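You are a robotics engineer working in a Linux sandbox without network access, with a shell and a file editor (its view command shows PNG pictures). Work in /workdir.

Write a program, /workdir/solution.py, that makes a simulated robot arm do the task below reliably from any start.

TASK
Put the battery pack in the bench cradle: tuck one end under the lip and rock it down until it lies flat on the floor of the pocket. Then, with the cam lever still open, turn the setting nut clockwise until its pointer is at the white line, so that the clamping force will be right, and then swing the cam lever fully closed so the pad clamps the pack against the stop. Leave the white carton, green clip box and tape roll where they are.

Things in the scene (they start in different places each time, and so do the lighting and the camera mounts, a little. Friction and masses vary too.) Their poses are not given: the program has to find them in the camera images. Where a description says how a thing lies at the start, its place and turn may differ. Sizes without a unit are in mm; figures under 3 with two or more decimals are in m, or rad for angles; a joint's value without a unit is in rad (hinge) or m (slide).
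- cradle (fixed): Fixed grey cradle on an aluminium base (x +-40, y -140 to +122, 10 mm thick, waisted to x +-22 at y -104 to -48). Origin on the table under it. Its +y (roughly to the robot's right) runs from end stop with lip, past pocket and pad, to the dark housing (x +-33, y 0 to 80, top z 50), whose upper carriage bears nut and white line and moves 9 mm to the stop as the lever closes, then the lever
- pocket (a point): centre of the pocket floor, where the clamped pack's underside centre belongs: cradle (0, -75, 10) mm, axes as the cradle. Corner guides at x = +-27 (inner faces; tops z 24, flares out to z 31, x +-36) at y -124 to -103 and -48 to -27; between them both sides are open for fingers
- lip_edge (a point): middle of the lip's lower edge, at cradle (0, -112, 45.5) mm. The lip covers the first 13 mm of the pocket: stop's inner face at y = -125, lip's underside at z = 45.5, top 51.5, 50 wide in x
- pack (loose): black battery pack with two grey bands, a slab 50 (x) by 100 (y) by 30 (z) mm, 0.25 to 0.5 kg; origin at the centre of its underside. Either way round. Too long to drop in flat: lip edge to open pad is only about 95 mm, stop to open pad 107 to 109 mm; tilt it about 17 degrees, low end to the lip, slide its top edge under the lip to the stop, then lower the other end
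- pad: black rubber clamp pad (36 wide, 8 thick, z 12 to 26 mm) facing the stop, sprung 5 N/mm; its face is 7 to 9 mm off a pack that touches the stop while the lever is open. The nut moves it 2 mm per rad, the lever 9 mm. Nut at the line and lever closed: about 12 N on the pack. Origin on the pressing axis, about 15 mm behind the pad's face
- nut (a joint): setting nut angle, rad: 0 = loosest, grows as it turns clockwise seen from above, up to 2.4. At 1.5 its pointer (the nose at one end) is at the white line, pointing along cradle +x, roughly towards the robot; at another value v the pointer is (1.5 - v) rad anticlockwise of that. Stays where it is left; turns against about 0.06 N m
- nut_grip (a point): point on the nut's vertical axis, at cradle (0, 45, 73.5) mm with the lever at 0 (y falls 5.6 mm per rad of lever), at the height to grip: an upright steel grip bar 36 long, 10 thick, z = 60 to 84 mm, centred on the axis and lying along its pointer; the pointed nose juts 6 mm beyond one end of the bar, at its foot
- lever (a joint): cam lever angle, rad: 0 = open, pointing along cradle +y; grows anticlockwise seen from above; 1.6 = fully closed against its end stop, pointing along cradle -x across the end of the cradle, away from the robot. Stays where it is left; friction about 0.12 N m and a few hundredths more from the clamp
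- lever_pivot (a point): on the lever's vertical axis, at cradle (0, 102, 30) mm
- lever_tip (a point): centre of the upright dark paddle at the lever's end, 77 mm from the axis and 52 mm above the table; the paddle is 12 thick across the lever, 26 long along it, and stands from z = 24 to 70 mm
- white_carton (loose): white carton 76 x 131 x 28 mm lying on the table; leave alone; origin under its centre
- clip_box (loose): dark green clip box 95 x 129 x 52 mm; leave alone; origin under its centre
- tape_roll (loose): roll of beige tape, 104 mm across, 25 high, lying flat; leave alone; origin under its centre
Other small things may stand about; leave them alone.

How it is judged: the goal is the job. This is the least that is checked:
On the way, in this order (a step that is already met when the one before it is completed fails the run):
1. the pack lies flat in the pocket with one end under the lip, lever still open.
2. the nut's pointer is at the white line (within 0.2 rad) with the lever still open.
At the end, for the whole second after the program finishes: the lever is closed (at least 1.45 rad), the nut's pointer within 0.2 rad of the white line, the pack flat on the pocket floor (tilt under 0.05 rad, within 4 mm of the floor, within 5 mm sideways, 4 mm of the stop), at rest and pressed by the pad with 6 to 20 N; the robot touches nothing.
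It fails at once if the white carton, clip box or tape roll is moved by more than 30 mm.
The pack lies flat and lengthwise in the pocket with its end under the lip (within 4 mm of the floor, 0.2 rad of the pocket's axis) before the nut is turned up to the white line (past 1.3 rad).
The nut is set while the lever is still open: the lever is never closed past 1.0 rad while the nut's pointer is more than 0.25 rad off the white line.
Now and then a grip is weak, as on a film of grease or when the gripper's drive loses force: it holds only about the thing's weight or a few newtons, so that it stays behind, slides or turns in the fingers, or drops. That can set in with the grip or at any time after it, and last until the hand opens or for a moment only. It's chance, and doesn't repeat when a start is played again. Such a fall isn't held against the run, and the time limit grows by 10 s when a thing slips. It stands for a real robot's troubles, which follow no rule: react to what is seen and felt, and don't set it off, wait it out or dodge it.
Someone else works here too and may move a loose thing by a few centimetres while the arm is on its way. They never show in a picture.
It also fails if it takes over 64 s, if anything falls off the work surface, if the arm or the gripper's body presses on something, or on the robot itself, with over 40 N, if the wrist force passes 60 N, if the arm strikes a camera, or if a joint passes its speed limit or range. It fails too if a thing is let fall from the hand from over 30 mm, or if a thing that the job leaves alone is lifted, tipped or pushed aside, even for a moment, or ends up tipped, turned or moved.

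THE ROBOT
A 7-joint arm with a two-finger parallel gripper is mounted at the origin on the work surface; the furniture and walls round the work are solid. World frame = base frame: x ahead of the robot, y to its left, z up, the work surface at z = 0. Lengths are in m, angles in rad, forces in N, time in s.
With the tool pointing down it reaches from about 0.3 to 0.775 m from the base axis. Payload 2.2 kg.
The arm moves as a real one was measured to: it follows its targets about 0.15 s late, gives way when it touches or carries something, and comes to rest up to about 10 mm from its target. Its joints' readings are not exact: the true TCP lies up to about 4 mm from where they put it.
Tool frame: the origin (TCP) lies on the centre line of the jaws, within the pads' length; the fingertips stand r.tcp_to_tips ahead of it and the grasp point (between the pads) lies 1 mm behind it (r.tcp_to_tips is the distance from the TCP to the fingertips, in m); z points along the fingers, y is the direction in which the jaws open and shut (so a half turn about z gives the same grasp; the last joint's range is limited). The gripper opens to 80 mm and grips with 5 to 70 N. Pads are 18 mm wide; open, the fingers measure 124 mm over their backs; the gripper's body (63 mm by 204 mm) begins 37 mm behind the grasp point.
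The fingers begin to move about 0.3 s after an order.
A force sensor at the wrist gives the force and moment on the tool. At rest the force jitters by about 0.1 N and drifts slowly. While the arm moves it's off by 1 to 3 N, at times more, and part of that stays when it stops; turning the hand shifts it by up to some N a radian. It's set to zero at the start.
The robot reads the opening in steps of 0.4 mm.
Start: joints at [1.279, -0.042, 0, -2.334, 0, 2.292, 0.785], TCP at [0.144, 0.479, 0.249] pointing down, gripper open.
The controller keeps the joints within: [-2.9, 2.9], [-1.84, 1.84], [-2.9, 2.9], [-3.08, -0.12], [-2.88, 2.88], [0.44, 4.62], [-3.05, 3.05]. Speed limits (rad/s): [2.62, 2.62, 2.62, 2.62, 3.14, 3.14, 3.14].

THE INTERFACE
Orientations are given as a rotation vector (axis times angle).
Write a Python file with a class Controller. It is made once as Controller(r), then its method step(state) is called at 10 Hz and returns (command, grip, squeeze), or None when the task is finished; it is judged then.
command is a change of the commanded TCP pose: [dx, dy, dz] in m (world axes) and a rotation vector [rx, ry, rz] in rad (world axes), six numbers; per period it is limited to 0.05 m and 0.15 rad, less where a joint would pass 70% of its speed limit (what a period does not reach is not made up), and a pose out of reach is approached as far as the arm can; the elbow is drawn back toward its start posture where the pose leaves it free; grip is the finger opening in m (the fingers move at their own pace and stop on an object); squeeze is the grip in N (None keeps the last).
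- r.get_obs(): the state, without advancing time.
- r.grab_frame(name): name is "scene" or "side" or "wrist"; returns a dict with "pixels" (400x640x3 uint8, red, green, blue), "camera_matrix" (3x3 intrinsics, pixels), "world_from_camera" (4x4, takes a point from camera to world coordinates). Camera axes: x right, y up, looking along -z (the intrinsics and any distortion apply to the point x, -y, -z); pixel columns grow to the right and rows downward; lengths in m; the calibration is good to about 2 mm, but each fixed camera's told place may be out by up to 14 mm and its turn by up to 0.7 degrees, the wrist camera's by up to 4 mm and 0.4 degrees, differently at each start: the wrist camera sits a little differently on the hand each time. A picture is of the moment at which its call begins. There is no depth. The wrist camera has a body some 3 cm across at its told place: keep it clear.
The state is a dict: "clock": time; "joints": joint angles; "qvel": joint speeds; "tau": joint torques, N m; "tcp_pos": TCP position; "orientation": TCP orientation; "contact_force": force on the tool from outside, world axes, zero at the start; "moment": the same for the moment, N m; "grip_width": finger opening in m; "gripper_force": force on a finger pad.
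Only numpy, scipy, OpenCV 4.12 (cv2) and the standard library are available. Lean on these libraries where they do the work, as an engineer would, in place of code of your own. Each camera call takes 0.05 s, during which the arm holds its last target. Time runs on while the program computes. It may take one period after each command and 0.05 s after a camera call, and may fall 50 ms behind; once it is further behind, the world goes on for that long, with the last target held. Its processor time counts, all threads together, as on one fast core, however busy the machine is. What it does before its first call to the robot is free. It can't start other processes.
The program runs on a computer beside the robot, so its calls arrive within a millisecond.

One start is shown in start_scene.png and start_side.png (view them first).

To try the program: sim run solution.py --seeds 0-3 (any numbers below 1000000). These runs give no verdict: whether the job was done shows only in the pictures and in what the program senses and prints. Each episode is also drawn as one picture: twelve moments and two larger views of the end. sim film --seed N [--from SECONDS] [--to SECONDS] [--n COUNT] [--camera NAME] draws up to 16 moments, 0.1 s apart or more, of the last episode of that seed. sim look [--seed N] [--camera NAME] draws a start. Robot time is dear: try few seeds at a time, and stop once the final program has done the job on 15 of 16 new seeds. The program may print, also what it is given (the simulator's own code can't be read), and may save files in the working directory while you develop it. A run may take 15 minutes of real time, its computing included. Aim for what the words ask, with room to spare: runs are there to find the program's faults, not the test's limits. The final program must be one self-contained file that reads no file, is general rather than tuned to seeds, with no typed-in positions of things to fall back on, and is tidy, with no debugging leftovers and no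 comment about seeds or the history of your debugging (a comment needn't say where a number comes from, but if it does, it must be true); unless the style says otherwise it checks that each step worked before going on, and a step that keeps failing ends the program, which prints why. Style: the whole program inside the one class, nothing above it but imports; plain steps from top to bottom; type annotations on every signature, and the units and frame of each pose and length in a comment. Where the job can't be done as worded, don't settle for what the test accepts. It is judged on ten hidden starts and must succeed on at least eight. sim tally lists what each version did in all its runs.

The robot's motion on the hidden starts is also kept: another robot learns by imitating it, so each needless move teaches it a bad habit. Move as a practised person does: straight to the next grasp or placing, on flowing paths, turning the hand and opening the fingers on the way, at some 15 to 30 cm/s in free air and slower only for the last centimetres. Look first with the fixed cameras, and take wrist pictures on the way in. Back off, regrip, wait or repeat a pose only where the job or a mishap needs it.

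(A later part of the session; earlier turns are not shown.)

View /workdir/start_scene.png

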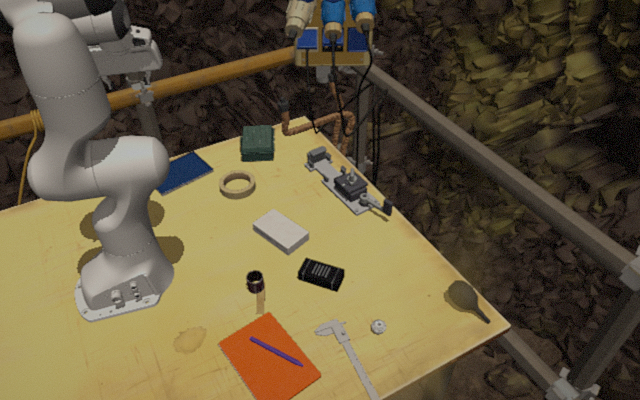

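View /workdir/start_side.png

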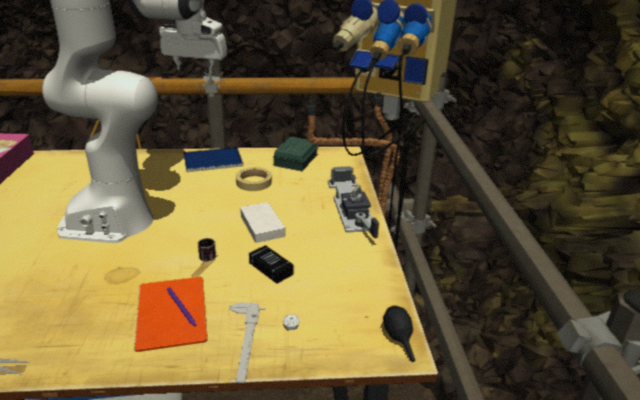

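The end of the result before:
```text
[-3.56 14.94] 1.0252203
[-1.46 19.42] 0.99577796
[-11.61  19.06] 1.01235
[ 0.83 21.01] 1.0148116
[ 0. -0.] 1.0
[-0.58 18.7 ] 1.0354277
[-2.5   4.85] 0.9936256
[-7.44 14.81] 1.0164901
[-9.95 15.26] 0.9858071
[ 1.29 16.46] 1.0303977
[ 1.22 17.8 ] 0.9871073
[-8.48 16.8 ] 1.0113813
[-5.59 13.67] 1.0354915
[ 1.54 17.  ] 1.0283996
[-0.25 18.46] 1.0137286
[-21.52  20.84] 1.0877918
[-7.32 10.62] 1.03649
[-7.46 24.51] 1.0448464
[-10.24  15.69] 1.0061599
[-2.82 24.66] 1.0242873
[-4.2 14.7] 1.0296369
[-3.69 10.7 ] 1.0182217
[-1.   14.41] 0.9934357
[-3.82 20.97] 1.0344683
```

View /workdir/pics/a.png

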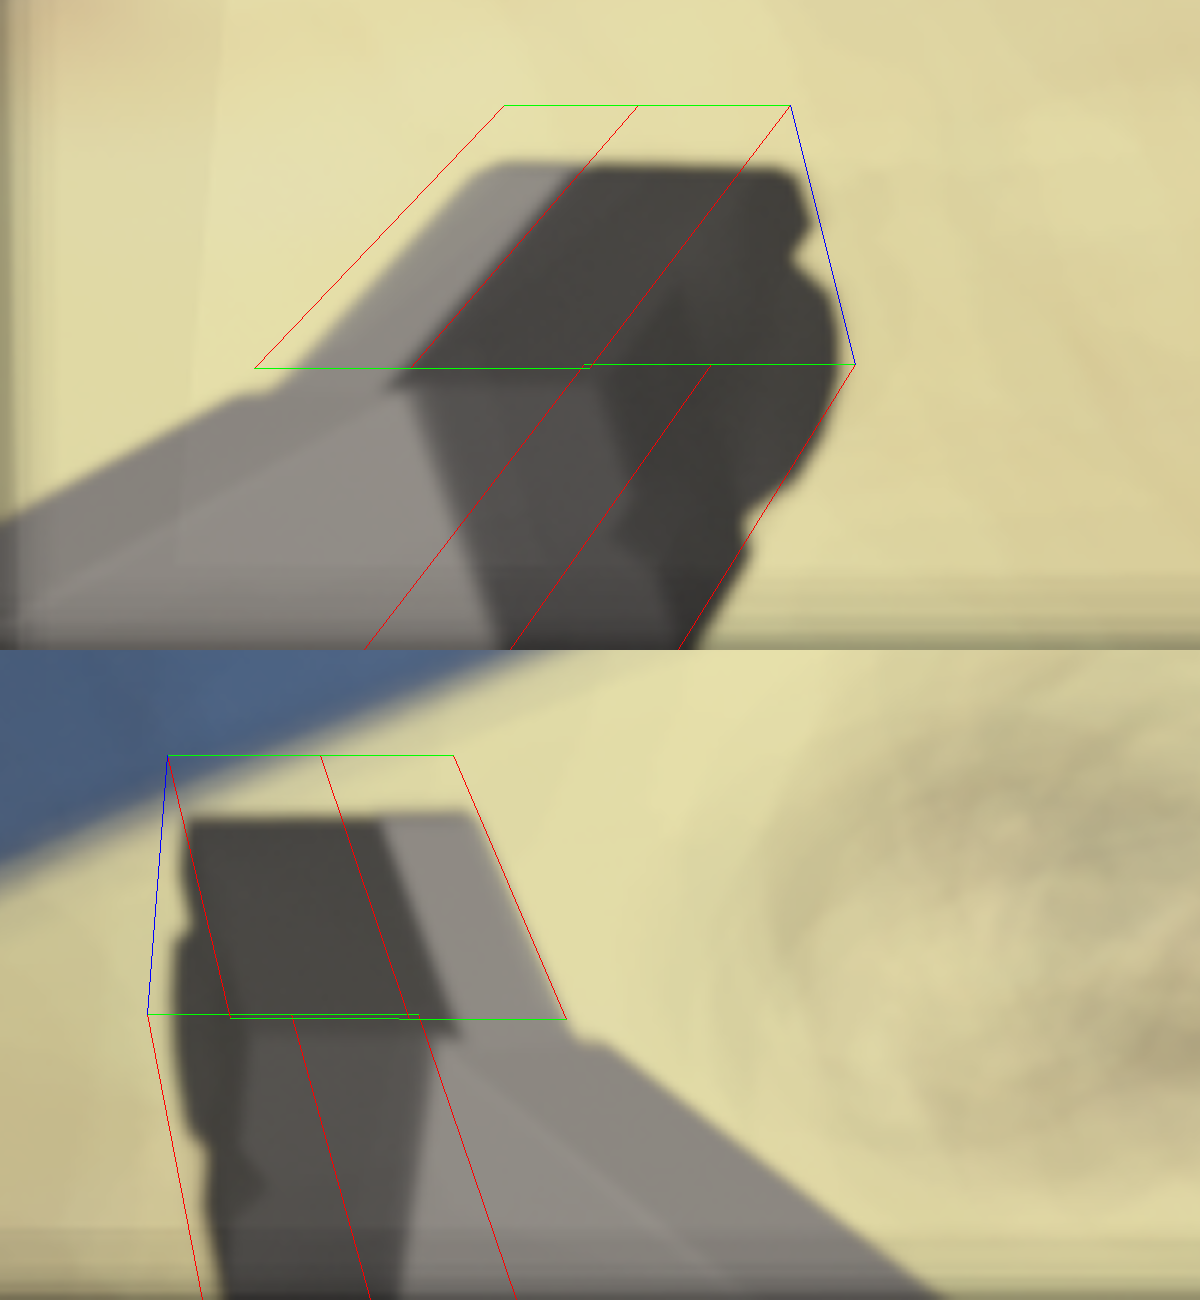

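```bash
cd /workdir; cat > vis.py <<'E'
from collections.abc import Generator
from typing import Any
from types import SimpleNamespace

import cv2
import numpy as np
from scipy.spatial.transform import Rotation


class Controller:
    TABLE, METAL, GREY, DARK, BLACK, UNKNOWN = range(6)
    LOOKS = np.array([[0, 1], [0, 0], [-.45, 0], [-.8, 0], [-1.3, 0], [0, 0]], np.float32)

    @staticmethod
    def pose(xyz=(0, 0, 0), rotvec=(0, 0, 0)):
        pose = np.eye(4)
        pose[:3, :3] = cv2.Rodrigues(np.array(rotvec, float))[0]
        pose[:3, 3] = xyz
        return pose

    @staticmethod
    def apply(pose, points):
        return np.asarray(points) @ pose[:3, :3].T + pose[:3, 3]

    def boxes(self, pose, rows):
        rows = np.array(rows, float)
        lo, hi = rows[:, 0:6:2] / 1000, rows[:, 1:6:2] / 1000
        return [(pose @ self.pose((a + b) / 2), (b - a) / 2, r[6] / 1000, int(r[7])) for a, b, r in zip(lo, hi, rows)]

    def cradle_boxes(self, pose):
        return self.boxes(pose, [
            (-40, 40, -140, -104, 0, 10, 1, self.METAL), (-22, 22, -106, -46, 0, 10, 1, self.METAL),
            (-40, 40, -48, 122, 0, 10, 1, self.METAL),
            (-33, 33, -137, -125, 9, 46, 1.5, self.GREY), (-25, 25, -137, -112, 45.5, 51.5, 1.5, self.GREY),
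            (-30, 30, 0, 80, 9, 38, 2, self.DARK), (-33, 33, 12, 78, 38, 50, 2, self.DARK),
            (27, 36, -124, -103, 9, 31, 0, self.UNKNOWN), (-36, -27, -124, -103, 9, 31, 0, self.UNKNOWN),
            (27, 36, -48, -27, 9, 31, 0, self.UNKNOWN), (-36, -27, -48, -27, 9, 31, 0, self.UNKNOWN),
            (-18, 18, -19, 0, 12, 26, 0, self.UNKNOWN), (-13, 13, 89, 115, 9, 40, 0, self.UNKNOWN)])

    def nut_boxes(self, pose):
        return self.boxes(pose, [(-18, 18, -5, 5, 58, 84, 2.5, self.METAL), (-12, 12, -12, 12, 50, 60, 0, self.UNKNOWN)])

    def lever_boxes(self, pose):
        return self.boxes(pose, [(-5, 5, 12, 66, 25, 35, 5, self.GREY), (-6, 6, 64, 90, 24, 70, 3, self.DARK)])

    def pack_boxes(self, pose):
        return self.boxes(pose, [(-25, 25, -50, 50, 0, 30, 2, self.BLACK)])

    def finger_boxes(self, pose, width):
        w = width * 500
        return self.boxes(pose, [(-8, 8, w, w + 14, -10, 6, 1, self.DARK), (-8, 8, -w - 14, -w, -10, 6, 1, self.DARK),
                                 (-11, 11, w - 1, w + 26, -45, -9, 0, self.UNKNOWN), (-11, 11, -w - 26, -w + 1, -45, -9, 0, self.UNKNOWN)])

    def make_view(self, frame):
        rgb = cv2.GaussianBlur(frame["pixels"].astype(np.float32), (0, 0), 0.7)
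        r, g, b = cv2.split(rgb)
        top = cv2.max(r, g)
        looks = cv2.merge([cv2.log(top + 12) / 1.5, np.clip((cv2.min(r, g) - b) / (top + 15) / 0.35, 0, 1)])
        return SimpleNamespace(rgb=rgb, looks=looks, K=frame["camera_matrix"], pose=frame["world_from_camera"] @ np.diag([1., -1, -1, 1]))

    def project(self, view, points):
        p = (points - view.pose[:3, 3]) @ view.pose[:3, :3] @ view.K.T
        return p[..., :2] / np.maximum(p[..., 2:], 1e-3)

    @staticmethod
    def first_hit(eye, points, boxes):
        frames, half = np.array([b[0] for b in boxes]), np.array([b[1] - 0.3 * b[2] for b in boxes])
        start = ((eye - frames[:, :3, 3])[:, None] @ frames[:, :3, :3])
        inverse = 1 / ((points - eye) @ frames[:, :3, :3] + 1e-12)
        middle, spread = -start * inverse, half[:, None] * np.abs(inverse)
        near, far = (middle - spread).max(2), (middle + spread).min(2)
        near = np.where((near < far) & (far > 0), near, np.inf)
        return np.where(np.isfinite(near.min(0)), near.argmin(0), -1), near.min(0)

    def outline(self, view, boxes, others, step):
        """points on visible outline, outward directions, expected change of look"""
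        eye = view.pose[:3, 3]
        points, normals, owners = [], [], []
        for index, (frame, half, radius, material) in enumerate(boxes):
            if material == self.UNKNOWN:
                continue
            core, local = half - radius, (eye - frame[:3, 3]) @ frame[:3, :3]
            for a, b, c in ((0, 1, 2), (1, 2, 0), (2, 0, 1)):
                for sb, sc in ((1, 1), (1, -1), (-1, 1), (-1, -1)):
                    if (sb * local[b] > core[b]) == (sc * local[c] > core[c]):
                        continue
                    out = np.zeros(3)
                    out[b], out[c] = local[c] - sc * core[c], sb * core[b] - local[b]
                    out *= np.sign(out[b] * sb + out[c] * sc) / np.linalg.norm(out)
                    count = int(2 * core[a] / step) + 1
                    edge = np.zeros((count, 3))
                    edge[:, a] = ((np.arange(count) + 0.5) / count * 2 - 1) * core[a]
                    edge[:, b], edge[:, c] = sb * core[b], sc * core[c]
                    points.append(self.apply(frame, edge + radius * out))
                    normals.append(np.c_[np.tile(frame[:3, :3] @ out, (count, 1)), np.tile(frame[:3, a], (count, 1))])
                    owners += [index] * count
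        points, normals, owners = np.vstack(points), np.vstack(normals), np.array(owners)
        normals, along = normals[:, :3], normals[:, 3:]
        scene = boxes + others
        materials = np.array([b[3] for b in scene] + [self.TABLE])
        inside, _ = self.first_hit(eye, points - 0.0015 * normals, scene)
        outside, depth = self.first_hit(eye, points + 0.0015 * normals, scene)
        change = self.LOOKS[materials[outside]] - self.LOOKS[materials[owners]]
        keep = (inside == owners) & (depth > 0.97) & (materials[outside] != self.UNKNOWN) & change.any(1)
        change = change[keep] / np.linalg.norm(change[keep], axis=1, keepdims=True)
        points, normals, along = points[keep], normals[keep], along[keep]
        pixels = self.project(view, points)
        across = (self.project(view, points + 1e-4 * along) - pixels)[:, ::-1] * (1, -1)
        across *= np.sign(((self.project(view, points + 1e-4 * normals) - pixels) * across).sum(1))[:, None]
        return points, across / (np.linalg.norm(across, axis=1, keepdims=True) + 1e-12), change

    def fit(self, view, model, pose, others, sigma, reaches=(10, 5, 3, 3), step=0.003):
        """sigma in object's frame"""
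        start, shift, sigma = pose, np.zeros(6), np.array(sigma, float)
        for reach in reaches:
            points, across, change = self.outline(view, model(pose), others, step)
            pixels = self.project(view, points)
            seen = ((pixels > 3) & (pixels < np.array(view.rgb.shape[1::-1]) - 4)).all(1)
            if seen.sum() < 12:
                return start, 0.0, 0
            points, across, change, pixels = points[seen], across[seen], change[seen], pixels[seen]
            offsets = np.arange(-reach - 2, reach + 2.01, 0.5)
            grid = (pixels[:, None] + across[:, None] * offsets[:, None]).astype(np.float32)
            looks, rgb = (cv2.remap(im, grid, None, cv2.INTER_LINEAR, borderMode=cv2.BORDER_REPLICATE) for im in (view.looks, view.rgb))
            looks = (looks * change[:, None]).sum(2)
            rise = looks[:, 8:] - looks[:, :-8]
            best = (np.minimum(rise, 1.0) * (1 - 0.4 * (offsets[4:-4] / reach) ** 2)).argmax(1)
            rows = np.arange(len(best))
            slope = (np.diff(rgb, axis=1) ** 2).sum(2) * (np.diff(looks, axis=1) > 0)
            window = best[:, None] + np.arange(8)
            slope = slope[rows[:, None], window] + 1e-9
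            gap = (slope * (offsets[window] + 0.25)).sum(1) / slope.sum(1)
            trust = np.clip((rise[rows, best] - 0.12) / 0.25, 0, 1)
            local = self.apply(np.linalg.inv(pose), points)
            jacobian = np.stack([((self.project(view, self.apply(pose @ self.pose(d[:3], d[3:]), local)) - pixels) * across).sum(1) for d in np.eye(6) * 1e-5], 1) * 1e5 * sigma
            move = np.zeros(6)
            for scale in np.geomspace(reach, max(reach / 5, 0.8), 5):
                weight = trust / (1 + ((gap - jacobian @ move) / scale) ** 2) ** 2 / 6
                move = np.linalg.solve(jacobian.T * weight @ jacobian + np.eye(6), jacobian.T @ (weight * gap) - shift)
            shift += move
            pose = start @ self.pose((shift * sigma)[:3], (shift * sigma)[3:])
        good = (trust > 0.3) & (np.abs(gap - jacobian @ move) < 1.5)
        self.dbg=(pixels,across,gap,good)
        return pose, good.mean(), int(good.sum())

    def search(self, view, model, pose, turns, span, others, cell=0.002):
        """score map over xy shifts and turns"""
        eye, height = view.pose[:3, 3], pose[2, 3] + 0.02
        focal = (eye[2] - height) / cell
        margin = max(np.linalg.norm(b[0][:2, 3] - pose[:2, 3]) + np.linalg.norm(b[1]) for b in model(pose)) + 0.05
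        pad, reach = int(margin / cell), (np.array(span) / cell).astype(int)
        centre = reach + pad - (pose[:2, 3] - eye[:2]) * (1, -1) / cell
        top = SimpleNamespace(pose=self.pose(eye, (np.pi, 0, 0)), K=np.array([[focal, 0, centre[0]], [0, focal, centre[1]], [0, 0, 1]]))
        warp = top.K @ top.pose[:3, :3].T @ view.pose[:3, :3] @ np.linalg.inv(view.K)
        looks = cv2.warpPerspective(view.looks, warp, tuple(2 * (reach + pad) + 1), borderMode=cv2.BORDER_REPLICATE)
        looks = cv2.GaussianBlur(looks, (0, 0), 1.0)
        slopes = np.dstack([cv2.Sobel(looks, -1, 1, 0), cv2.Sobel(looks, -1, 0, 1)]) / 2
        slopes /= np.sqrt((slopes ** 2) @ np.ones(4, np.float32) + 0.1)[..., None]
        slopes = np.ascontiguousarray(slopes.transpose(2, 0, 1))
        scores = []
        for turn in turns:
            turned = pose.copy()
            turned[:3, :3] = self.pose(rotvec=(0, 0, turn))[:3, :3] @ pose[:3, :3]
            points, across, change = self.outline(top, model(turned), others, 0.008)
            corners = np.clip(np.rint(self.project(top, points)).astype(int) - reach, 0, 2 * pad)
            weights = (across[:, :, None] * change[:, None]).reshape(-1, 4).astype(np.float32)
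            score = np.zeros(tuple(2 * reach[::-1] + 1), np.float32)
            for (u, v), weight in zip(corners, weights):
                score += np.tensordot(weight, slopes[:, v:v + score.shape[0], u:u + score.shape[1]], 1)
            scores.append(score / len(points))
        scores = np.array(scores)
        k, v, u = np.unravel_index(scores.argmax(), scores.shape)
        found = pose.copy()
        found[:3, :3] = self.pose(rotvec=(0, 0, turns[k]))[:3, :3] @ pose[:3, :3]
        found[:2, 3] += (u - reach[0]) * cell, (reach[1] - v) * cell
        self.scores=scores
        return found, scores.max()
E
cat > h.py <<'E'
import os
os.environ['OMP_NUM_THREADS']='1';os.environ['OPENBLAS_NUM_THREADS']='1'
import pickle,cv2,numpy as np,glob,time
cv2.setNumThreads(1)
np.set_printoptions(precision=4,suppress=True,linewidth=200)
from scipy.spatial.transform import Rotation as R
def starts(): return [pickle.load(open(k,'rb')) for k in sorted(glob.glob('data/start*.pkl'),key=lambda s:int(s[10:-4]))]
def tcp(s):
    T=np.eye(4);T[:3,:3]=R.from_rotvec(s['orientation']).as_matrix();T[:3,3]=s['tcp_pos'];return T
def xy(T): return np.r_[T[:3,3]*1e3,np.arctan2(T[1,0],T[0,0])%(2*np.pi)].round(3)
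def draw(c,v,sets,s=2):
    im=cv2.resize((255*(v.rgb[:,:,::-1]/255)**.7).astype('u1'),None,fx=s,fy=s,interpolation=cv2.INTER_CUBIC)
    for b,o in sets:
        p,a,ch=c.outline(v,b,o,0.003)
        for q in c.project(v,p):
            if abs(q).max()<2000: cv2.circle(im,tuple(((q+.5)*s-.5).round().astype(int).tolist()),1,(0,0,255),-1)
    return im
def sheet(ims,n,name):
    ims=list(ims)
    while len(ims)%n: ims.append(ims[0]*0)
    cv2.imwrite(name,np.vstack([np.hstack(ims[i:i+n]) for i in range(0,len(ims),n)]))
E
cat > t1.py <<'E'
from h import *
from vis import Controller
c=Controller();ims=[]
cm=lambda p:c.cradle_boxes(p)+c.lever_boxes(p@c.pose((0,.102,0)))
for d in starts():
    o=[]
    for n in('scene','side'):
        t=time.process_time();v=c.make_view(d[n])
        C,s1=c.search(v,cm,c.pose((.52,0,0),(0,0,np.pi)),np.arange(-.6,.61,.1),(.22,.25),[],.004);t1=time.process_time()
        C,q1,_=c.fit(v,cm,C,[],(.02,.02,0,0,0,.2),(3,2),.005)
        P,s2=c.search(v,c.pack_boxes,c.pose((.5,-.15,0)),np.arange(0,np.pi,np.pi/16),(.24,.36),[],.004)
        sc=c.scores.max(0);k=np.unravel_index(sc.argmax(),sc.shape);cv2.circle(sc,(int(k[1]),int(k[0])),12,0,-1)
        P,q2,_=c.fit(v,c.pack_boxes,P,[],(.02,.02,0,0,0,.2),(3,2),.005)
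        print(n[:2],xy(C),'%.2f %.2f'%(s1,q1),xy(P),'%.2f(%.2f) %.2f'%(s2,sc.max(),q2),'%.2f %.2f'%(t1-t,time.process_time()-t1))
        if n=='scene': ims.append(draw(c,v,[(cm(C),[]),(c.pack_boxes(P),[])])[280:700,520:940])
sheet(ims[:12],4,'pics/a.png')
E
python3 t1.py
```

View /workdir/pics/a.png

```text
sc [600.633 -59.578   0.      3.197] 0.59 0.72 [ 478.099 -262.153    0.       1.219] 0.90(0.57) 1.00 0.25 0.10
si [610.063 -71.314   0.      3.169] 0.54 0.61 [ 488.262 -272.232    0.       1.282] 0.85(0.68) 1.00 0.22 0.10
sc [577.907 -17.565   0.      2.995] 0.69 0.84 [ 426.748 -232.943    0.       0.374] 0.93(0.58) 1.00 0.24 0.10
si [589.166 -12.783   0.      2.991] 0.70 0.87 [ 441.32  -232.614    0.       0.377] 0.90(0.71) 1.00 0.22 0.11
sc [ 561.882 -148.485    0.       3.323] 0.75 0.94 [ 445.2   -368.375    0.       0.848] 0.86(0.56) 1.00 0.22 0.10
si [ 559.803 -166.494    0.       3.326] 0.67 0.91 [ 443.221 -381.458    0.       0.821] 0.80(0.66) 0.92 0.21 0.10
sc [459.784 -16.063   0.      2.941] 0.77 0.92 [ 570.327 -158.475    0.       1.622] 0.83(0.53) 1.00 0.21 0.10
si [449.415 -27.368   0.      2.968] 0.80 0.91 [ 560.688 -167.003    0.       1.592] 0.92(0.69) 1.00 0.20 0.10
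sc [461.503  39.979   0.      3.068] 0.79 0.91 [ 515.183 -230.735    0.       6.232] 0.89(0.54) 0.97 0.21 0.09
si [456.754  64.243   0.      3.068] 0.71 0.90 [ 511.272 -219.043    0.       6.263] 0.93(0.67) 1.00 0.20 0.11
sc [554.942   4.722   0.      3.105] 0.73 0.94 [ 447.014 -265.731    0.       1.905] 0.78(0.54) 1.00 0.21 0.09
si [558.504   3.97    0.      3.091] 0.73 0.97 [ 448.823 -264.203    0.       1.905] 0.89(0.70) 1.00 0.22 0.10
sc [ 573.622 -152.215    0.       2.995] 0.66 0.76 [ 431.401 -205.523    0.       2.138] 0.81(0.54) 1.00 0.23 0.10
si [ 574.556 -162.221    0.       2.98 ] 0.63 0.87 [ 434.911 -216.705    0.       2.138] 0.81(0.63) 1.00 0.21 0.09
sc [569.552 -49.966   0.      3.025] 0.76 0.90 [ 415.387 -177.4      0.       1.211] 0.79(0.52) 1.00 0.21 0.09
si [565.834 -38.551   0.      3.046] 0.75 0.94 [ 414.519 -170.875    0.       1.255] 0.81(0.64) 1.00 0.20 0.09
sc [574.972 -65.449   0.      2.995] 0.72 0.80 [ 490.721 -409.999    0.       1.785] 0.80(0.52) 1.00 0.21 0.09
si [557.412 -52.941   0.      3.009] 0.68 0.90 [ 478.179 -399.93     0.       1.781] 0.66(0.64) 1.00 0.19 0.09
sc [579.065 -22.517   0.      3.252] 0.71 0.86 [ 492.421 -250.829    0.       6.193] 0.92(0.57) 1.00 0.21 0.10
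si [567.343 -35.806   0.      3.303] 0.61 0.76 [ 483.249 -260.19     0.       6.202] 0.76(0.62) 1.00 0.22 0.10
sc [ 457.909 -137.158    0.       2.963] 0.77 0.88 [ 505.944 -349.452    0.       6.169] 0.90(0.56) 1.00 0.20 0.10
si [ 475.789 -112.296    0.       2.972] 0.73 0.88 [ 525.508 -332.35     0.       3.05 ] 0.77(0.65) 1.00 0.20 0.12
sc [ 598.348 -113.818    0.       3.255] 0.69 0.90 [ 438.196 -297.344    0.       2.738] 0.75(0.49) 1.00 0.23 0.09
si [ 584.17  -127.369    0.       3.253] 0.63 0.84 [ 426.098 -308.611    0.       2.765] 0.74(0.60) 1.00 0.25 0.12
sc [475.513   9.699   0.      3.018] 0.76 0.76 [ 503.775 -298.809    0.       1.621] 0.91(0.57) 0.99 0.27 0.09
si [459.171  29.855   0.      3.016] 0.70 0.83 [ 490.371 -286.245    0.       1.54 ] 0.82(0.65) 1.00 0.20 0.09
sc [598.206 -41.85    0.      3.043] 0.64 0.73 [ 446.173 -160.299    0.       0.572] 0.92(0.57) 1.00 0.20 0.09
si [591.723 -34.791   0.      3.049] 0.71 0.86 [ 441.388 -154.335    0.       0.541] 0.91(0.69) 1.00 0.21 0.10
sc [586.61   20.215   0.      3.297] 0.63 0.77 [ 544.324 -226.429    0.       0.206] 0.82(0.50) 1.00 0.22 0.10
si [578.427 -20.477   0.      3.339] 0.72 0.79 [ 538.481 -256.755    0.       0.183] 0.90(0.65) 0.99 0.22 0.10
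sc [520.718 -19.601   0.      2.946] 0.69 0.81 [ 459.291 -403.234    0.       1.737] 0.84(0.53) 1.00 0.22 0.09
si [515.009 -18.475   0.      2.963] 0.69 0.88 [ 458.733 -398.232    0.       1.682] 0.79(0.67) 1.00 0.25 0.11
sc [602.929 -99.089   0.      3.11 ] 0.67 0.83 [ 518.702 -343.45     0.       0.056] 0.92(0.57) 1.00 0.31 0.14
si [ 585.905 -121.403    0.       3.122] 0.64 0.76 [ 502.77  -363.521    0.       0.061] 0.88(0.68) 1.00 0.27 0.09
sc [468.951 -43.636   0.      3.082] 0.73 0.91 [ 463.387 -443.837    0.       1.653] 0.85(0.55) 1.00 0.20 0.13
si [464.868 -56.618   0.      3.094] 0.65 0.91 [ 465.249 -457.789    0.       1.641] 0.72(0.69) 1.00 0.20 0.10
sc [543.197 -42.776   0.      2.968] 0.76 0.91 [ 404.99  -178.442    0.       2.557] 0.93(0.56) 1.00 0.19 0.10
si [563.437 -42.192   0.      2.978] 0.74 0.93 [ 424.782 -183.899    0.       2.563] 0.93(0.69) 1.00 0.34 0.15
sc [584.269 -98.145   0.      2.988] 0.62 0.79 [ 432.698 -295.923    0.       0.738] 0.78(0.53) 1.00 0.35 0.15
si [570.102 -69.745   0.      2.985] 0.69 0.86 [ 421.477 -274.354    0.       0.725] 0.90(0.69) 1.00 0.35 0.15
sc [593.426 -50.588   0.      3.149] 0.73 0.83 [ 392.935 -247.691    0.       1.023] 0.93(0.51) 1.00 0.23 0.10
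si [581.492 -64.04    0.      3.193] 0.59 0.72 [ 388.315 -258.961    0.       1.003] 0.85(0.65) 1.00 0.22 0.10
sc [592.949 -46.772   0.      2.982] 0.72 0.82 [ 477.777 -276.966    0.       0.879] 0.90(0.58) 1.00 0.21 0.13
si [565.528 -84.044   0.      2.996] 0.63 0.77 [ 455.719 -302.211    0.       0.816] 0.80(0.67) 0.78 0.26 0.11
sc [431.64  -17.336   0.      3.194] 0.61 0.86 [ 502.614 -267.337    0.       2.227] 0.63(0.50) 1.00 0.24 0.10
si [440.451   8.162   0.      3.207] 0.66 0.96 [ 516.441 -253.455    0.       2.22 ] 0.75(0.63) 1.00 0.21 0.10
sc [460.433  46.281   0.      2.992] 0.68 0.83 [ 472.063 -214.365    0.       2.095] 0.84(0.60) 1.00 0.22 0.09
si [443.726  36.599   0.      3.007] 0.64 0.80 [ 459.326 -223.114    0.       2.104] 0.90(0.76) 1.00 0.24 0.12
```

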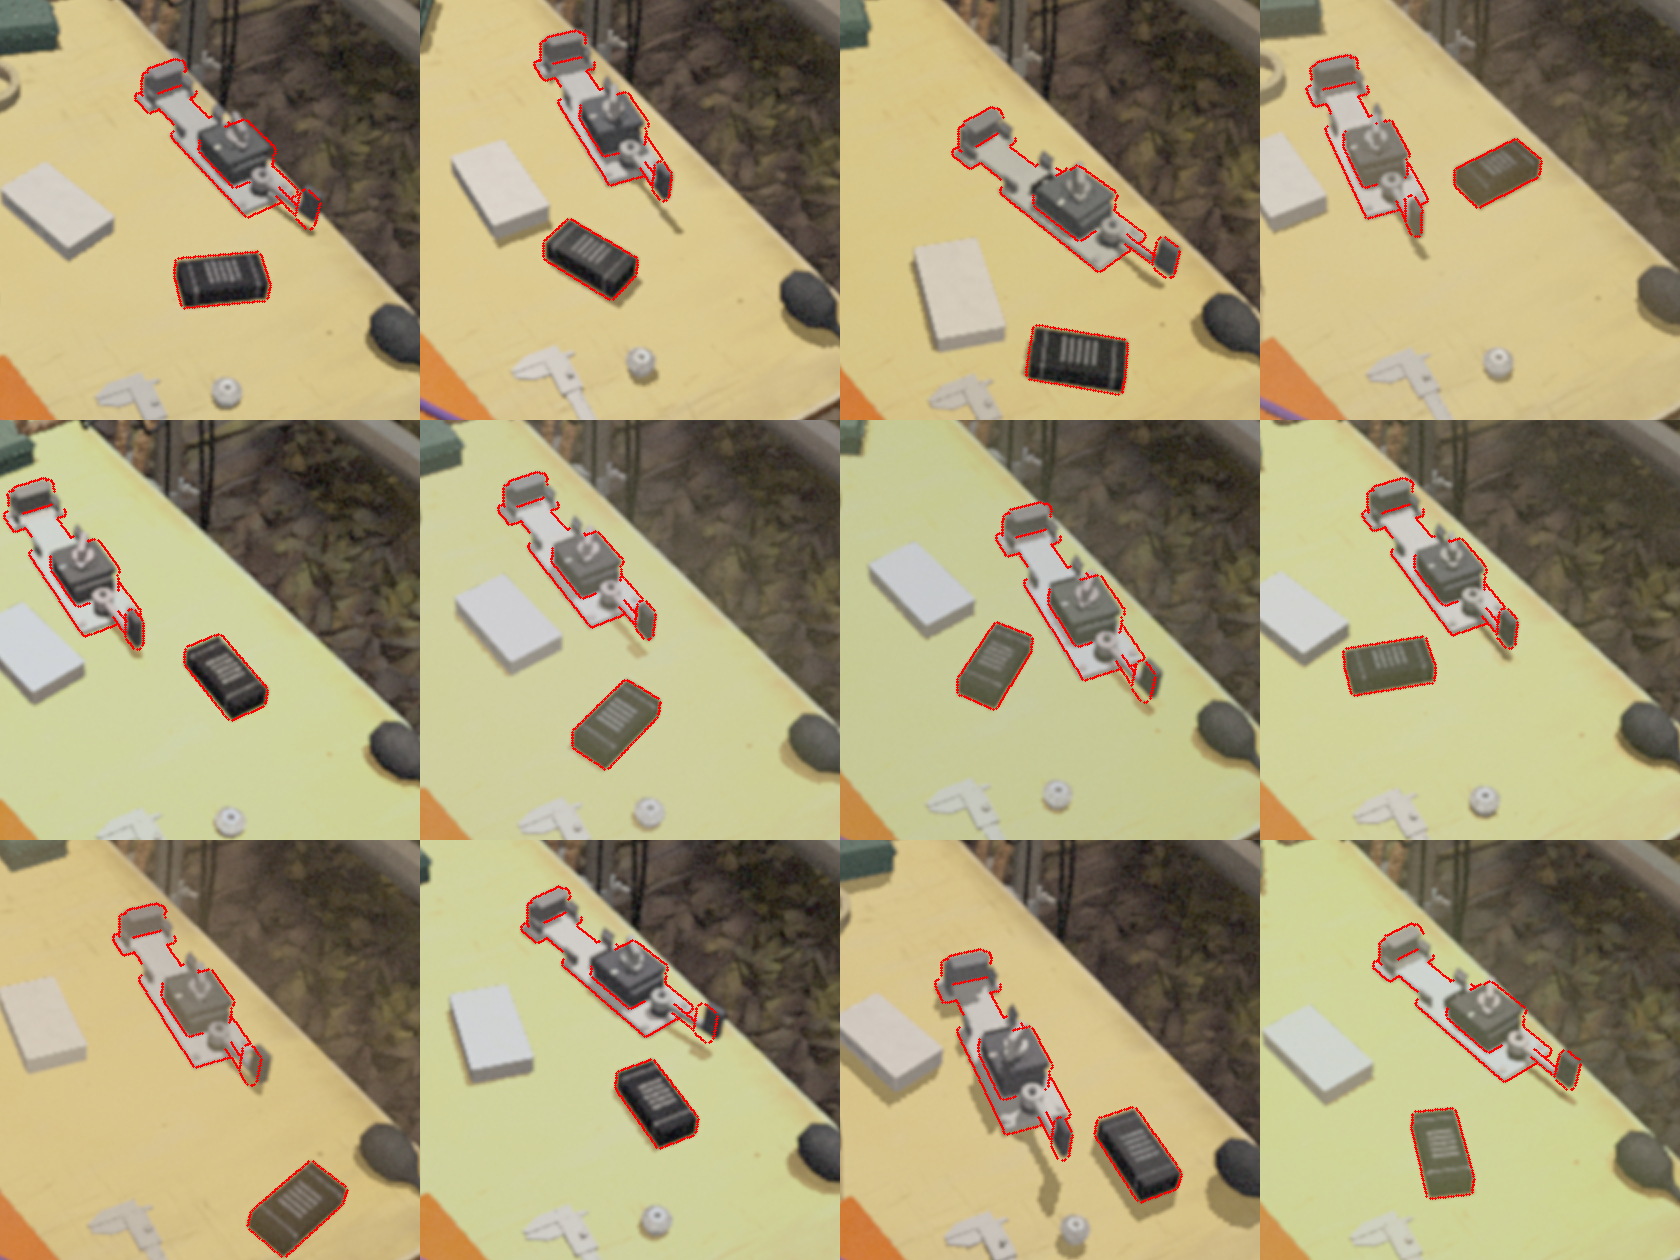

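```bash
cd /workdir; cat > t2.py <<'E'
from h import *
from vis import Controller
c=Controller();ims=[]
cm=lambda p:c.cradle_boxes(p)
for k in (2890,16741,10118):
    d=pickle.load(open(f'data/p1_{k}.pkl','rb'))
    v=c.make_view(d['fix']['scene'])
    C0,s1=c.search(v,cm,c.pose((.52,0,0),(0,0,np.pi)),np.arange(-.6,.61,.1),(.22,.25),[],.004)
    C0,q1,_=c.fit(v,cm,C0,[],(.02,.02,0,0,0,.2),(3,2),.005);print('fixed',xy(C0))
    for i,f in enumerate(d['fr']):
        v=c.make_view(f);T=tcp(f['s']);w=f['s']['grip_width']
        fm=lambda p:c.finger_boxes(p,w)
        F,qf,nf=c.fit(v,fm,T,[],(.004,.004,.004,0,0,0),(20,10,4,3),.001)
        off=(np.linalg.inv(T)@F)[:3,3]
        if i==0: off0=off
        if i<2: print('finger',off*1e3,qf,nf);continue
        v.pose=v.pose.copy();v.pose[:3,3]-=T[:3,:3]@off0
        t=time.process_time()
        oc=fm(T)+c.nut_boxes(C0@c.pose((0,.045,0),(0,0,.8)))
        C,s=c.search(v,cm,C0,[0],(.04,.04),[],.003)
        t1=time.process_time()
        oc=fm(T)+c.nut_boxes(C@c.pose((0,.045,0),(0,0,.8)))
        C,q,n=c.fit(v,cm,C,oc,(.01,.01,.004,0,0,.1),(10,5,3,3),.004)
        print('finger',(off*1e3).round(1),round(qf,2),'cradle',xy(C),'%.2f %.2f %d'%(s,q,n),'%.3f %.3f'%(t1-t,time.process_time()-t1))
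        if (k,i) in((10118,5),(10118,6),(16741,7),(16741,5),(16741,6),(10118,4)): ims.append(draw(c,v,[(cm(C),oc),(fm(T),[])])[:,:1000])
sheet(ims,2,'pics/a.png')
E
python3 t2.py
```

View /workdir/pics/a.png

```text
fixed [459.952 -15.398   0.      2.934]
finger [-3.3764  2.229   0.8127] 0.7362637362637363 67
finger [-6.7527  0.0345  4.4985] 0.6966292134831461 62
finger [-3.6  2.3  1. ] 0.62 cradle [455.604 -26.178   0.644   2.951] 0.81 0.86 247 0.020 0.066
finger [-3.7  2.2  1. ] 0.68 cradle [454.942 -25.912   2.816   2.952] 0.80 0.76 192 0.020 0.064
finger [ 2.   0.8 -5.2] 0.4 cradle [455.675 -26.286   2.593   2.951] 0.73 0.77 150 0.018 0.059
finger [-2.1  3.  -0.9] 0.57 cradle [454.281 -27.928   2.081   2.95 ] 0.56 0.64 76 0.017 0.057
finger [2.  2.4 1.4] 0.37 cradle [457.272 -25.832   3.658   2.955] 0.66 0.81 117 0.018 0.056
finger [ 0.2  2.6 -3.4] 0.89 cradle [455.009 -24.878   0.415   2.951] 0.32 1.00 20 0.017 0.053
fixed [ 561.501 -148.132    0.       3.317]
finger [-3.0188 -1.8151  1.5079] 0.7303370786516854 65
finger [-3.1796 -1.8409  1.7164] 0.7272727272727273 64
finger [-0.9  0.1 -1. ] 0.49 cradle [ 558.122 -150.75     1.056    3.327] 0.54 0.87 125 0.018 0.056
finger [-3.1 -1.9  1.6] 0.69 cradle [ 557.154 -150.808    1.696    3.325] 0.79 0.90 214 0.018 0.062
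finger [-3.2 -1.8  1.7] 0.73 cradle [ 557.367 -151.783    2.069    3.325] 0.46 0.90 107 0.018 0.058
finger [-1.8 -1.1  0.1] 0.7 cradle [ 557.001 -150.309    2.95     3.324] 0.57 0.85 145 0.018 0.059
finger [-2.2 -1.6  0.6] 0.78 cradle [ 557.854 -150.601    1.933    3.325] 0.81 0.84 162 0.018 0.057
finger [ 1.3 -1.2 -3.5] 1.0 cradle [ 557.69  -151.767    4.188    3.323] 0.71 0.82 172 0.019 0.062
fixed [577.146 -16.054   0.      2.971]
finger [-4.3863  1.2133  2.6676] 0.7222222222222222 65
finger [-4.4768  1.2264  2.8009] 0.7222222222222222 65
finger [-6.5 -0.1  5.2] 0.56 cradle [584.21  -32.255   0.708   2.975] 0.67 0.78 174 0.019 0.062
finger [-4.4  1.2  2.8] 0.69 cradle [582.382 -30.679   3.183   2.975] 0.78 0.75 180 0.019 0.062
finger [-4.7  1.2  2.9] 0.7 cradle [582.332 -31.105   3.772   2.977] 0.70 0.73 156 0.019 0.063
finger [-3.1  1.9  1.1] 0.72 cradle [582.132 -31.906   2.763   2.975] 0.60 0.73 90 0.017 0.062
finger [-2.2  1.4  0.1] 0.78 cradle [583.106 -32.643   3.436   2.978] 0.80 0.77 155 0.019 0.062
finger [-0.6  1.6 -1.9] 0.98 cradle [582.51  -31.659   1.49    2.979] 0.48 0.78 96 0.019 0.059
```

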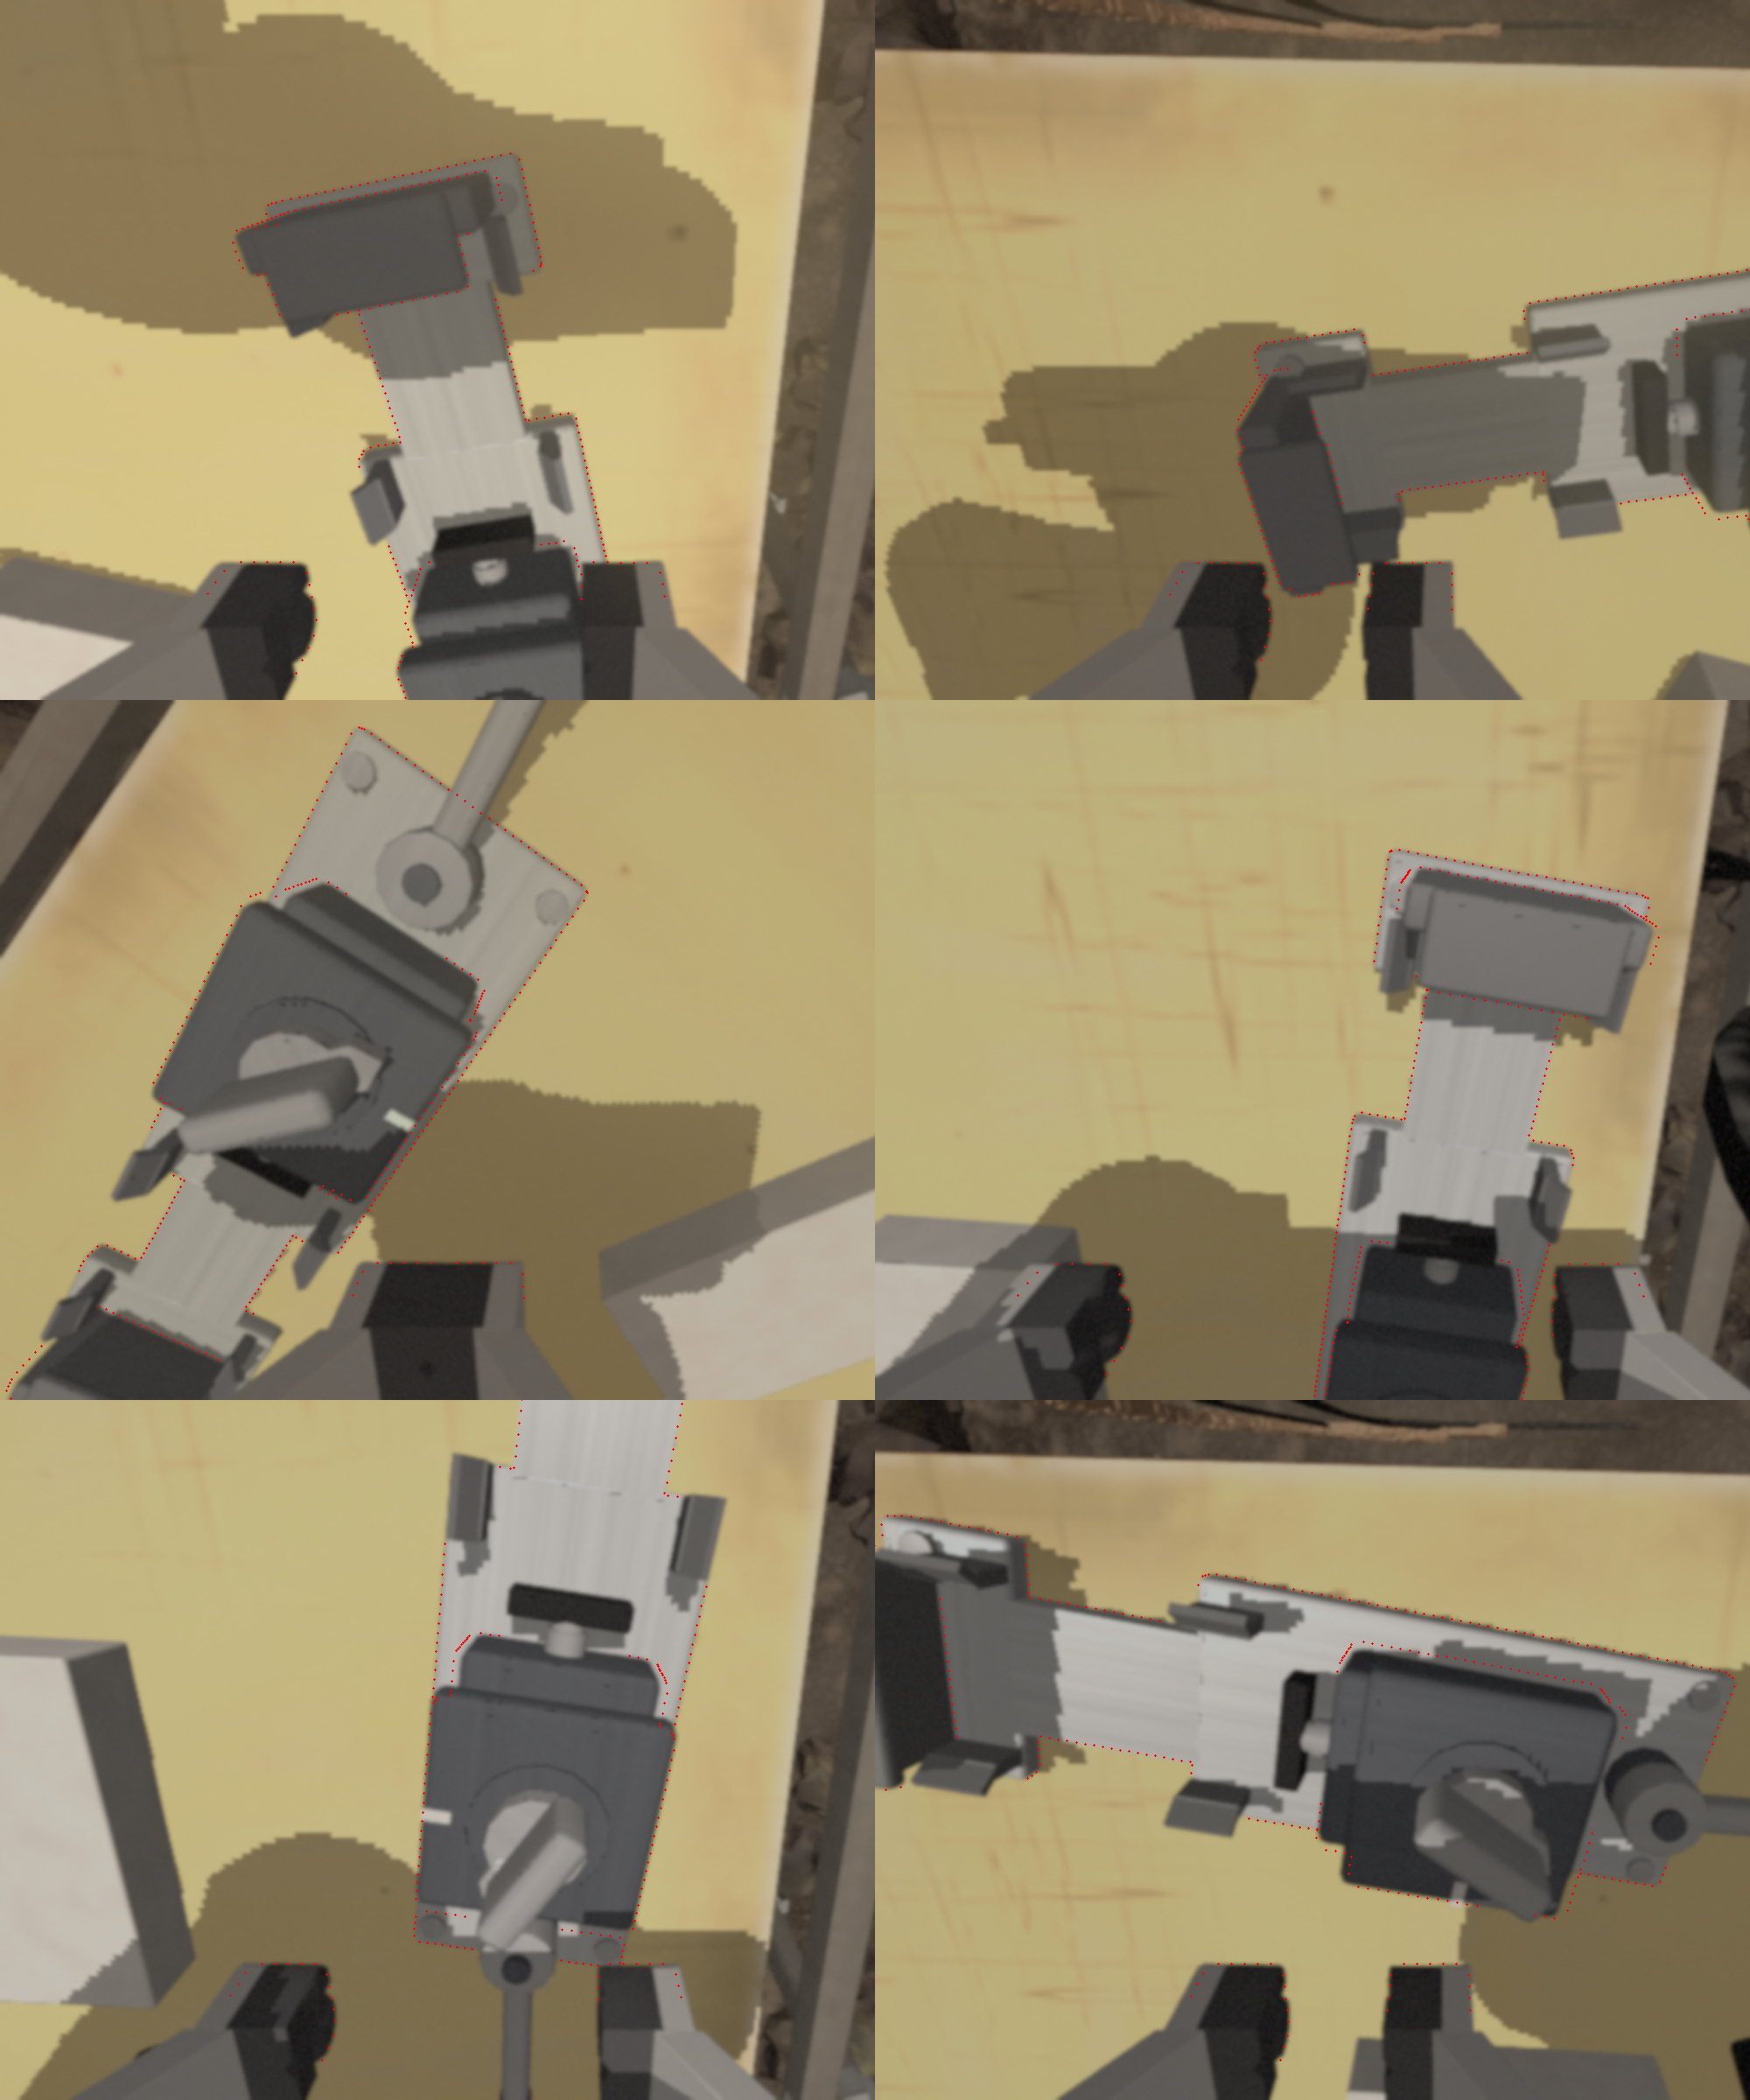

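```bash
cd /workdir; cat > t3.py <<'E'
from h import *
from vis import Controller
from scipy.optimize import least_squares
c=Controller()
par=dict(sx=31,sy=-137,sz=46,lx=25,ly=-137,hx=27,hy0=0,hy1=80,hz=38,cx=33,cy0=10,cy1=76,cz0=38,cz=50)
def cm(p,q=par):
    s=c;return c.boxes(p,[(-40, 40, -140, -104, 0, 10, 1, s.METAL), (-22, 22, -106, -46, 0, 10, 1, s.METAL),
            (-40, 40, -48, 122, 0, 10, 1, s.METAL),
            (-q['sx'], q['sx'], q['sy'], -125, 9, q['sz'], 1.5, s.GREY), (-q['lx'], q['lx'], q['ly'], -112, 45.5, 51.5, 1.5, s.GREY),
            (-q['hx'], q['hx'], q['hy0'], q['hy1'], 9, q['hz'], 2, s.DARK), (-q['cx'], q['cx'], q['cy0'], q['cy1'], q['cz0'], q['cz'], 2, s.DARK),
            (27, 36, -124, -103, 9, 31, 0, s.UNKNOWN), (-36, -27, -124, -103, 9, 31, 0, s.UNKNOWN),
            (27, 36, -48, -27, 9, 31, 0, s.UNKNOWN), (-36, -27, -48, -27, 9, 31, 0, s.UNKNOWN),
            (-18, 18, -19, 0, 12, 26, 0, s.UNKNOWN), (-13, 13, 89, 115, 9, 40, 0, s.UNKNOWN)])
C0s={2890:(455,-26,2.951),16741:(557,-151,3.325),10118:(582.5,-31,2.975)}
offs={2890:(-3.4,2.2,.8),16741:(-3,-1.8,1.5),10118:(-4.4,1.2,2.7)}
A=[]
for k in C0s:
    d=pickle.load(open(f'data/p1_{k}.pkl','rb'))
    for f in d['fr'][2:]:
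        v=c.make_view(f);T=tcp(f['s']);v.pose[:3,3]-=T[:3,:3]@offs[k]/1e3
        C=c.pose((C0s[k][0]/1e3,C0s[k][1]/1e3,.002),(0,0,C0s[k][2]))
        oc=c.finger_boxes(T,f['s']['grip_width'])+c.nut_boxes(C@c.pose((0,.045,0),(0,0,.8)))
        A.append([k,v,T,C,oc,f['s']['grip_width']])
def cost(q):
    t=n=0
    for k,v,T,C,oc,w in A:
        c.fit(v,lambda p:cm(p,q),C,oc,np.zeros(6),(4,),.003)
        g=c.dbg[2];t+=np.minimum(g**2,4).sum();n+=len(g)
    return t/n
for it in range(2):
    for a in A: a[3],q,n=c.fit(a[1],cm,a[3],a[4],(.01,.01,.004,.01,.01,.1),(6,3,3),.003)
    for p in par:
        ds=np.arange(-3,3.1,1.) if it==0 else np.arange(-1,1.1,.5);cs=[cost({**par,p:par[p]+x}) for x in ds];par[p]+=ds[np.argmin(cs)];print(p,par[p],np.round(cs,3))
print(par)
# hand-eye from the base plate residuals
out={}
for k in C0s:
    B=[a for a in A if a[0]==k];obs=[]
    for _,v,T,C,oc,w in B:
        p,ac,ch=c.outline(v,cm(C),oc,.003);px=c.project(v,p);s=((px>3)&(px<[636,396])).all(1)
        c.fit(v,cm,C,oc,np.zeros(6),(3,),.003);_,_,g,good=c.dbg
        obs.append((c.apply(np.linalg.inv(C),p[s])[good],(px[s]+ac[s]*g[:,None])[good],ac[s][good]))
    import copy
    def res(x):
        C=B[0][3].copy();C=c.pose((C[0,3],C[1,3],0),(0,0,C0s[k][2]))@c.pose(x[:3],x[3:6]);r=[]
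        for (_,v,T,_,_,_),(p,u,n) in zip(B,obs):
            vv=copy.copy(v);vv.pose=T@c.pose(x[6:9],x[9:12])@np.linalg.inv(T)@v.pose
            r.append(((c.project(vv,c.apply(C,p))-u)*n).sum(1)/3)
        return np.r_[np.concatenate(r),x[2]/.002,x[9:12]/.004,x[3:5]/.003]
    s=least_squares(res,np.zeros(12));print(k,s.x*1e3,np.std(s.fun)*3,'total shift',s.x[6:9]*1e3-offs[k]);out[k]=s.x[6:12]
E
python3 t3.py
```

```text
sx 31.0 [0.542 0.523 0.442 0.358 0.416 0.533 0.568]
sy -137.0 [0.647 0.624 0.478 0.358 0.524 0.607 0.635]
sz 47.0 [0.389 0.387 0.371 0.358 0.349 0.353 0.374]
lx 25.0 [0.41  0.397 0.379 0.349 0.379 0.405 0.421]
ly -137.0 [0.436 0.402 0.398 0.349 0.4   0.406 0.378]
hx 27.0 [0.617 0.615 0.519 0.349 0.362 0.583 0.643]
hy0 0.0 [0.448 0.424 0.387 0.349 0.361 0.425 0.456]
hy1 81.0 [0.381 0.375 0.358 0.349 0.345 0.355 0.362]
hz 39.0 [0.375 0.367 0.357 0.345 0.338 0.346 0.354]
cx 33.0 [0.676 0.614 0.446 0.338 0.56  0.672 0.703]
cy0 10.0 [0.391 0.387 0.372 0.338 0.344 0.36  0.371]
cy1 76.0 [0.4   0.381 0.347 0.338 0.373 0.386 0.389]
cz0 40.0 [0.355 0.356 0.349 0.338 0.334 0.321 0.331]
cz 50.0 [0.45  0.397 0.342 0.321 0.387 0.462 0.502]
sx 31.0 [0.397 0.336 0.312 0.326 0.388]
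sy -137.0 [0.439 0.341 0.312 0.362 0.479]
sz 47.5 [0.325 0.321 0.312 0.308 0.313]
lx 25.0 [0.347 0.318 0.308 0.318 0.344]
ly -137.0 [0.36  0.333 0.308 0.321 0.357]
hx 27.5 [0.512 0.401 0.308 0.301 0.382]
hy0 0.5 [0.365 0.333 0.301 0.281 0.281]
hy1 80.0 [0.278 0.28  0.281 0.295 0.302]
hz 38.5 [0.279 0.277 0.278 0.282 0.285]
cx 33.0 [0.418 0.305 0.277 0.367 0.512]
cy0 10.0 [0.298 0.283 0.277 0.281 0.296]
cy1 75.5 [0.289 0.276 0.277 0.293 0.311]
cz0 39.5 [0.272 0.272 0.276 0.28  0.287]
cz 50.0 [0.304 0.279 0.272 0.281 0.311]
{'sx': np.float64(31.0), 'sy': np.float64(-137.0), 'sz': np.float64(47.5), 'lx': np.float64(25.0), 'ly': np.float64(-137.0), 'hx': np.float64(27.5), 'hy0': np.float64(0.5), 'hy1': np.float64(80.0), 'hz': np.float64(38.5), 'cx': np.float64(33.0), 'cy0': np.float64(10.0), 'cy1': np.float64(75.5), 'cz0': np.float64(39.5), 'cz': np.float64(50.0)}
2890 [-0.7994  0.0916 -0.0502  1.2189  0.1396 -4.6707 -0.5795  0.3946  3.2869 -3.966  -0.3665  4.9739] 0.5130259994094215 total shift [ 2.8205 -1.8054  2.4869]
16741 [ 1.2574  0.9806  0.2761 -0.5592  0.648  -4.8082 -1.1254 -0.2939  3.3565 -3.7284 -0.4331  4.6078] 0.4853829123415919 total shift [1.8746 1.5061 1.8565]
10118 [ 2.0389  0.4285 -0.5266 -1.9834  0.7918  1.4543 -1.2229  0.1013  4.2283  3.1164  0.0684  1.0304] 0.4968680329364688 total shift [ 3.1771 -1.0987  1.5283]
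```

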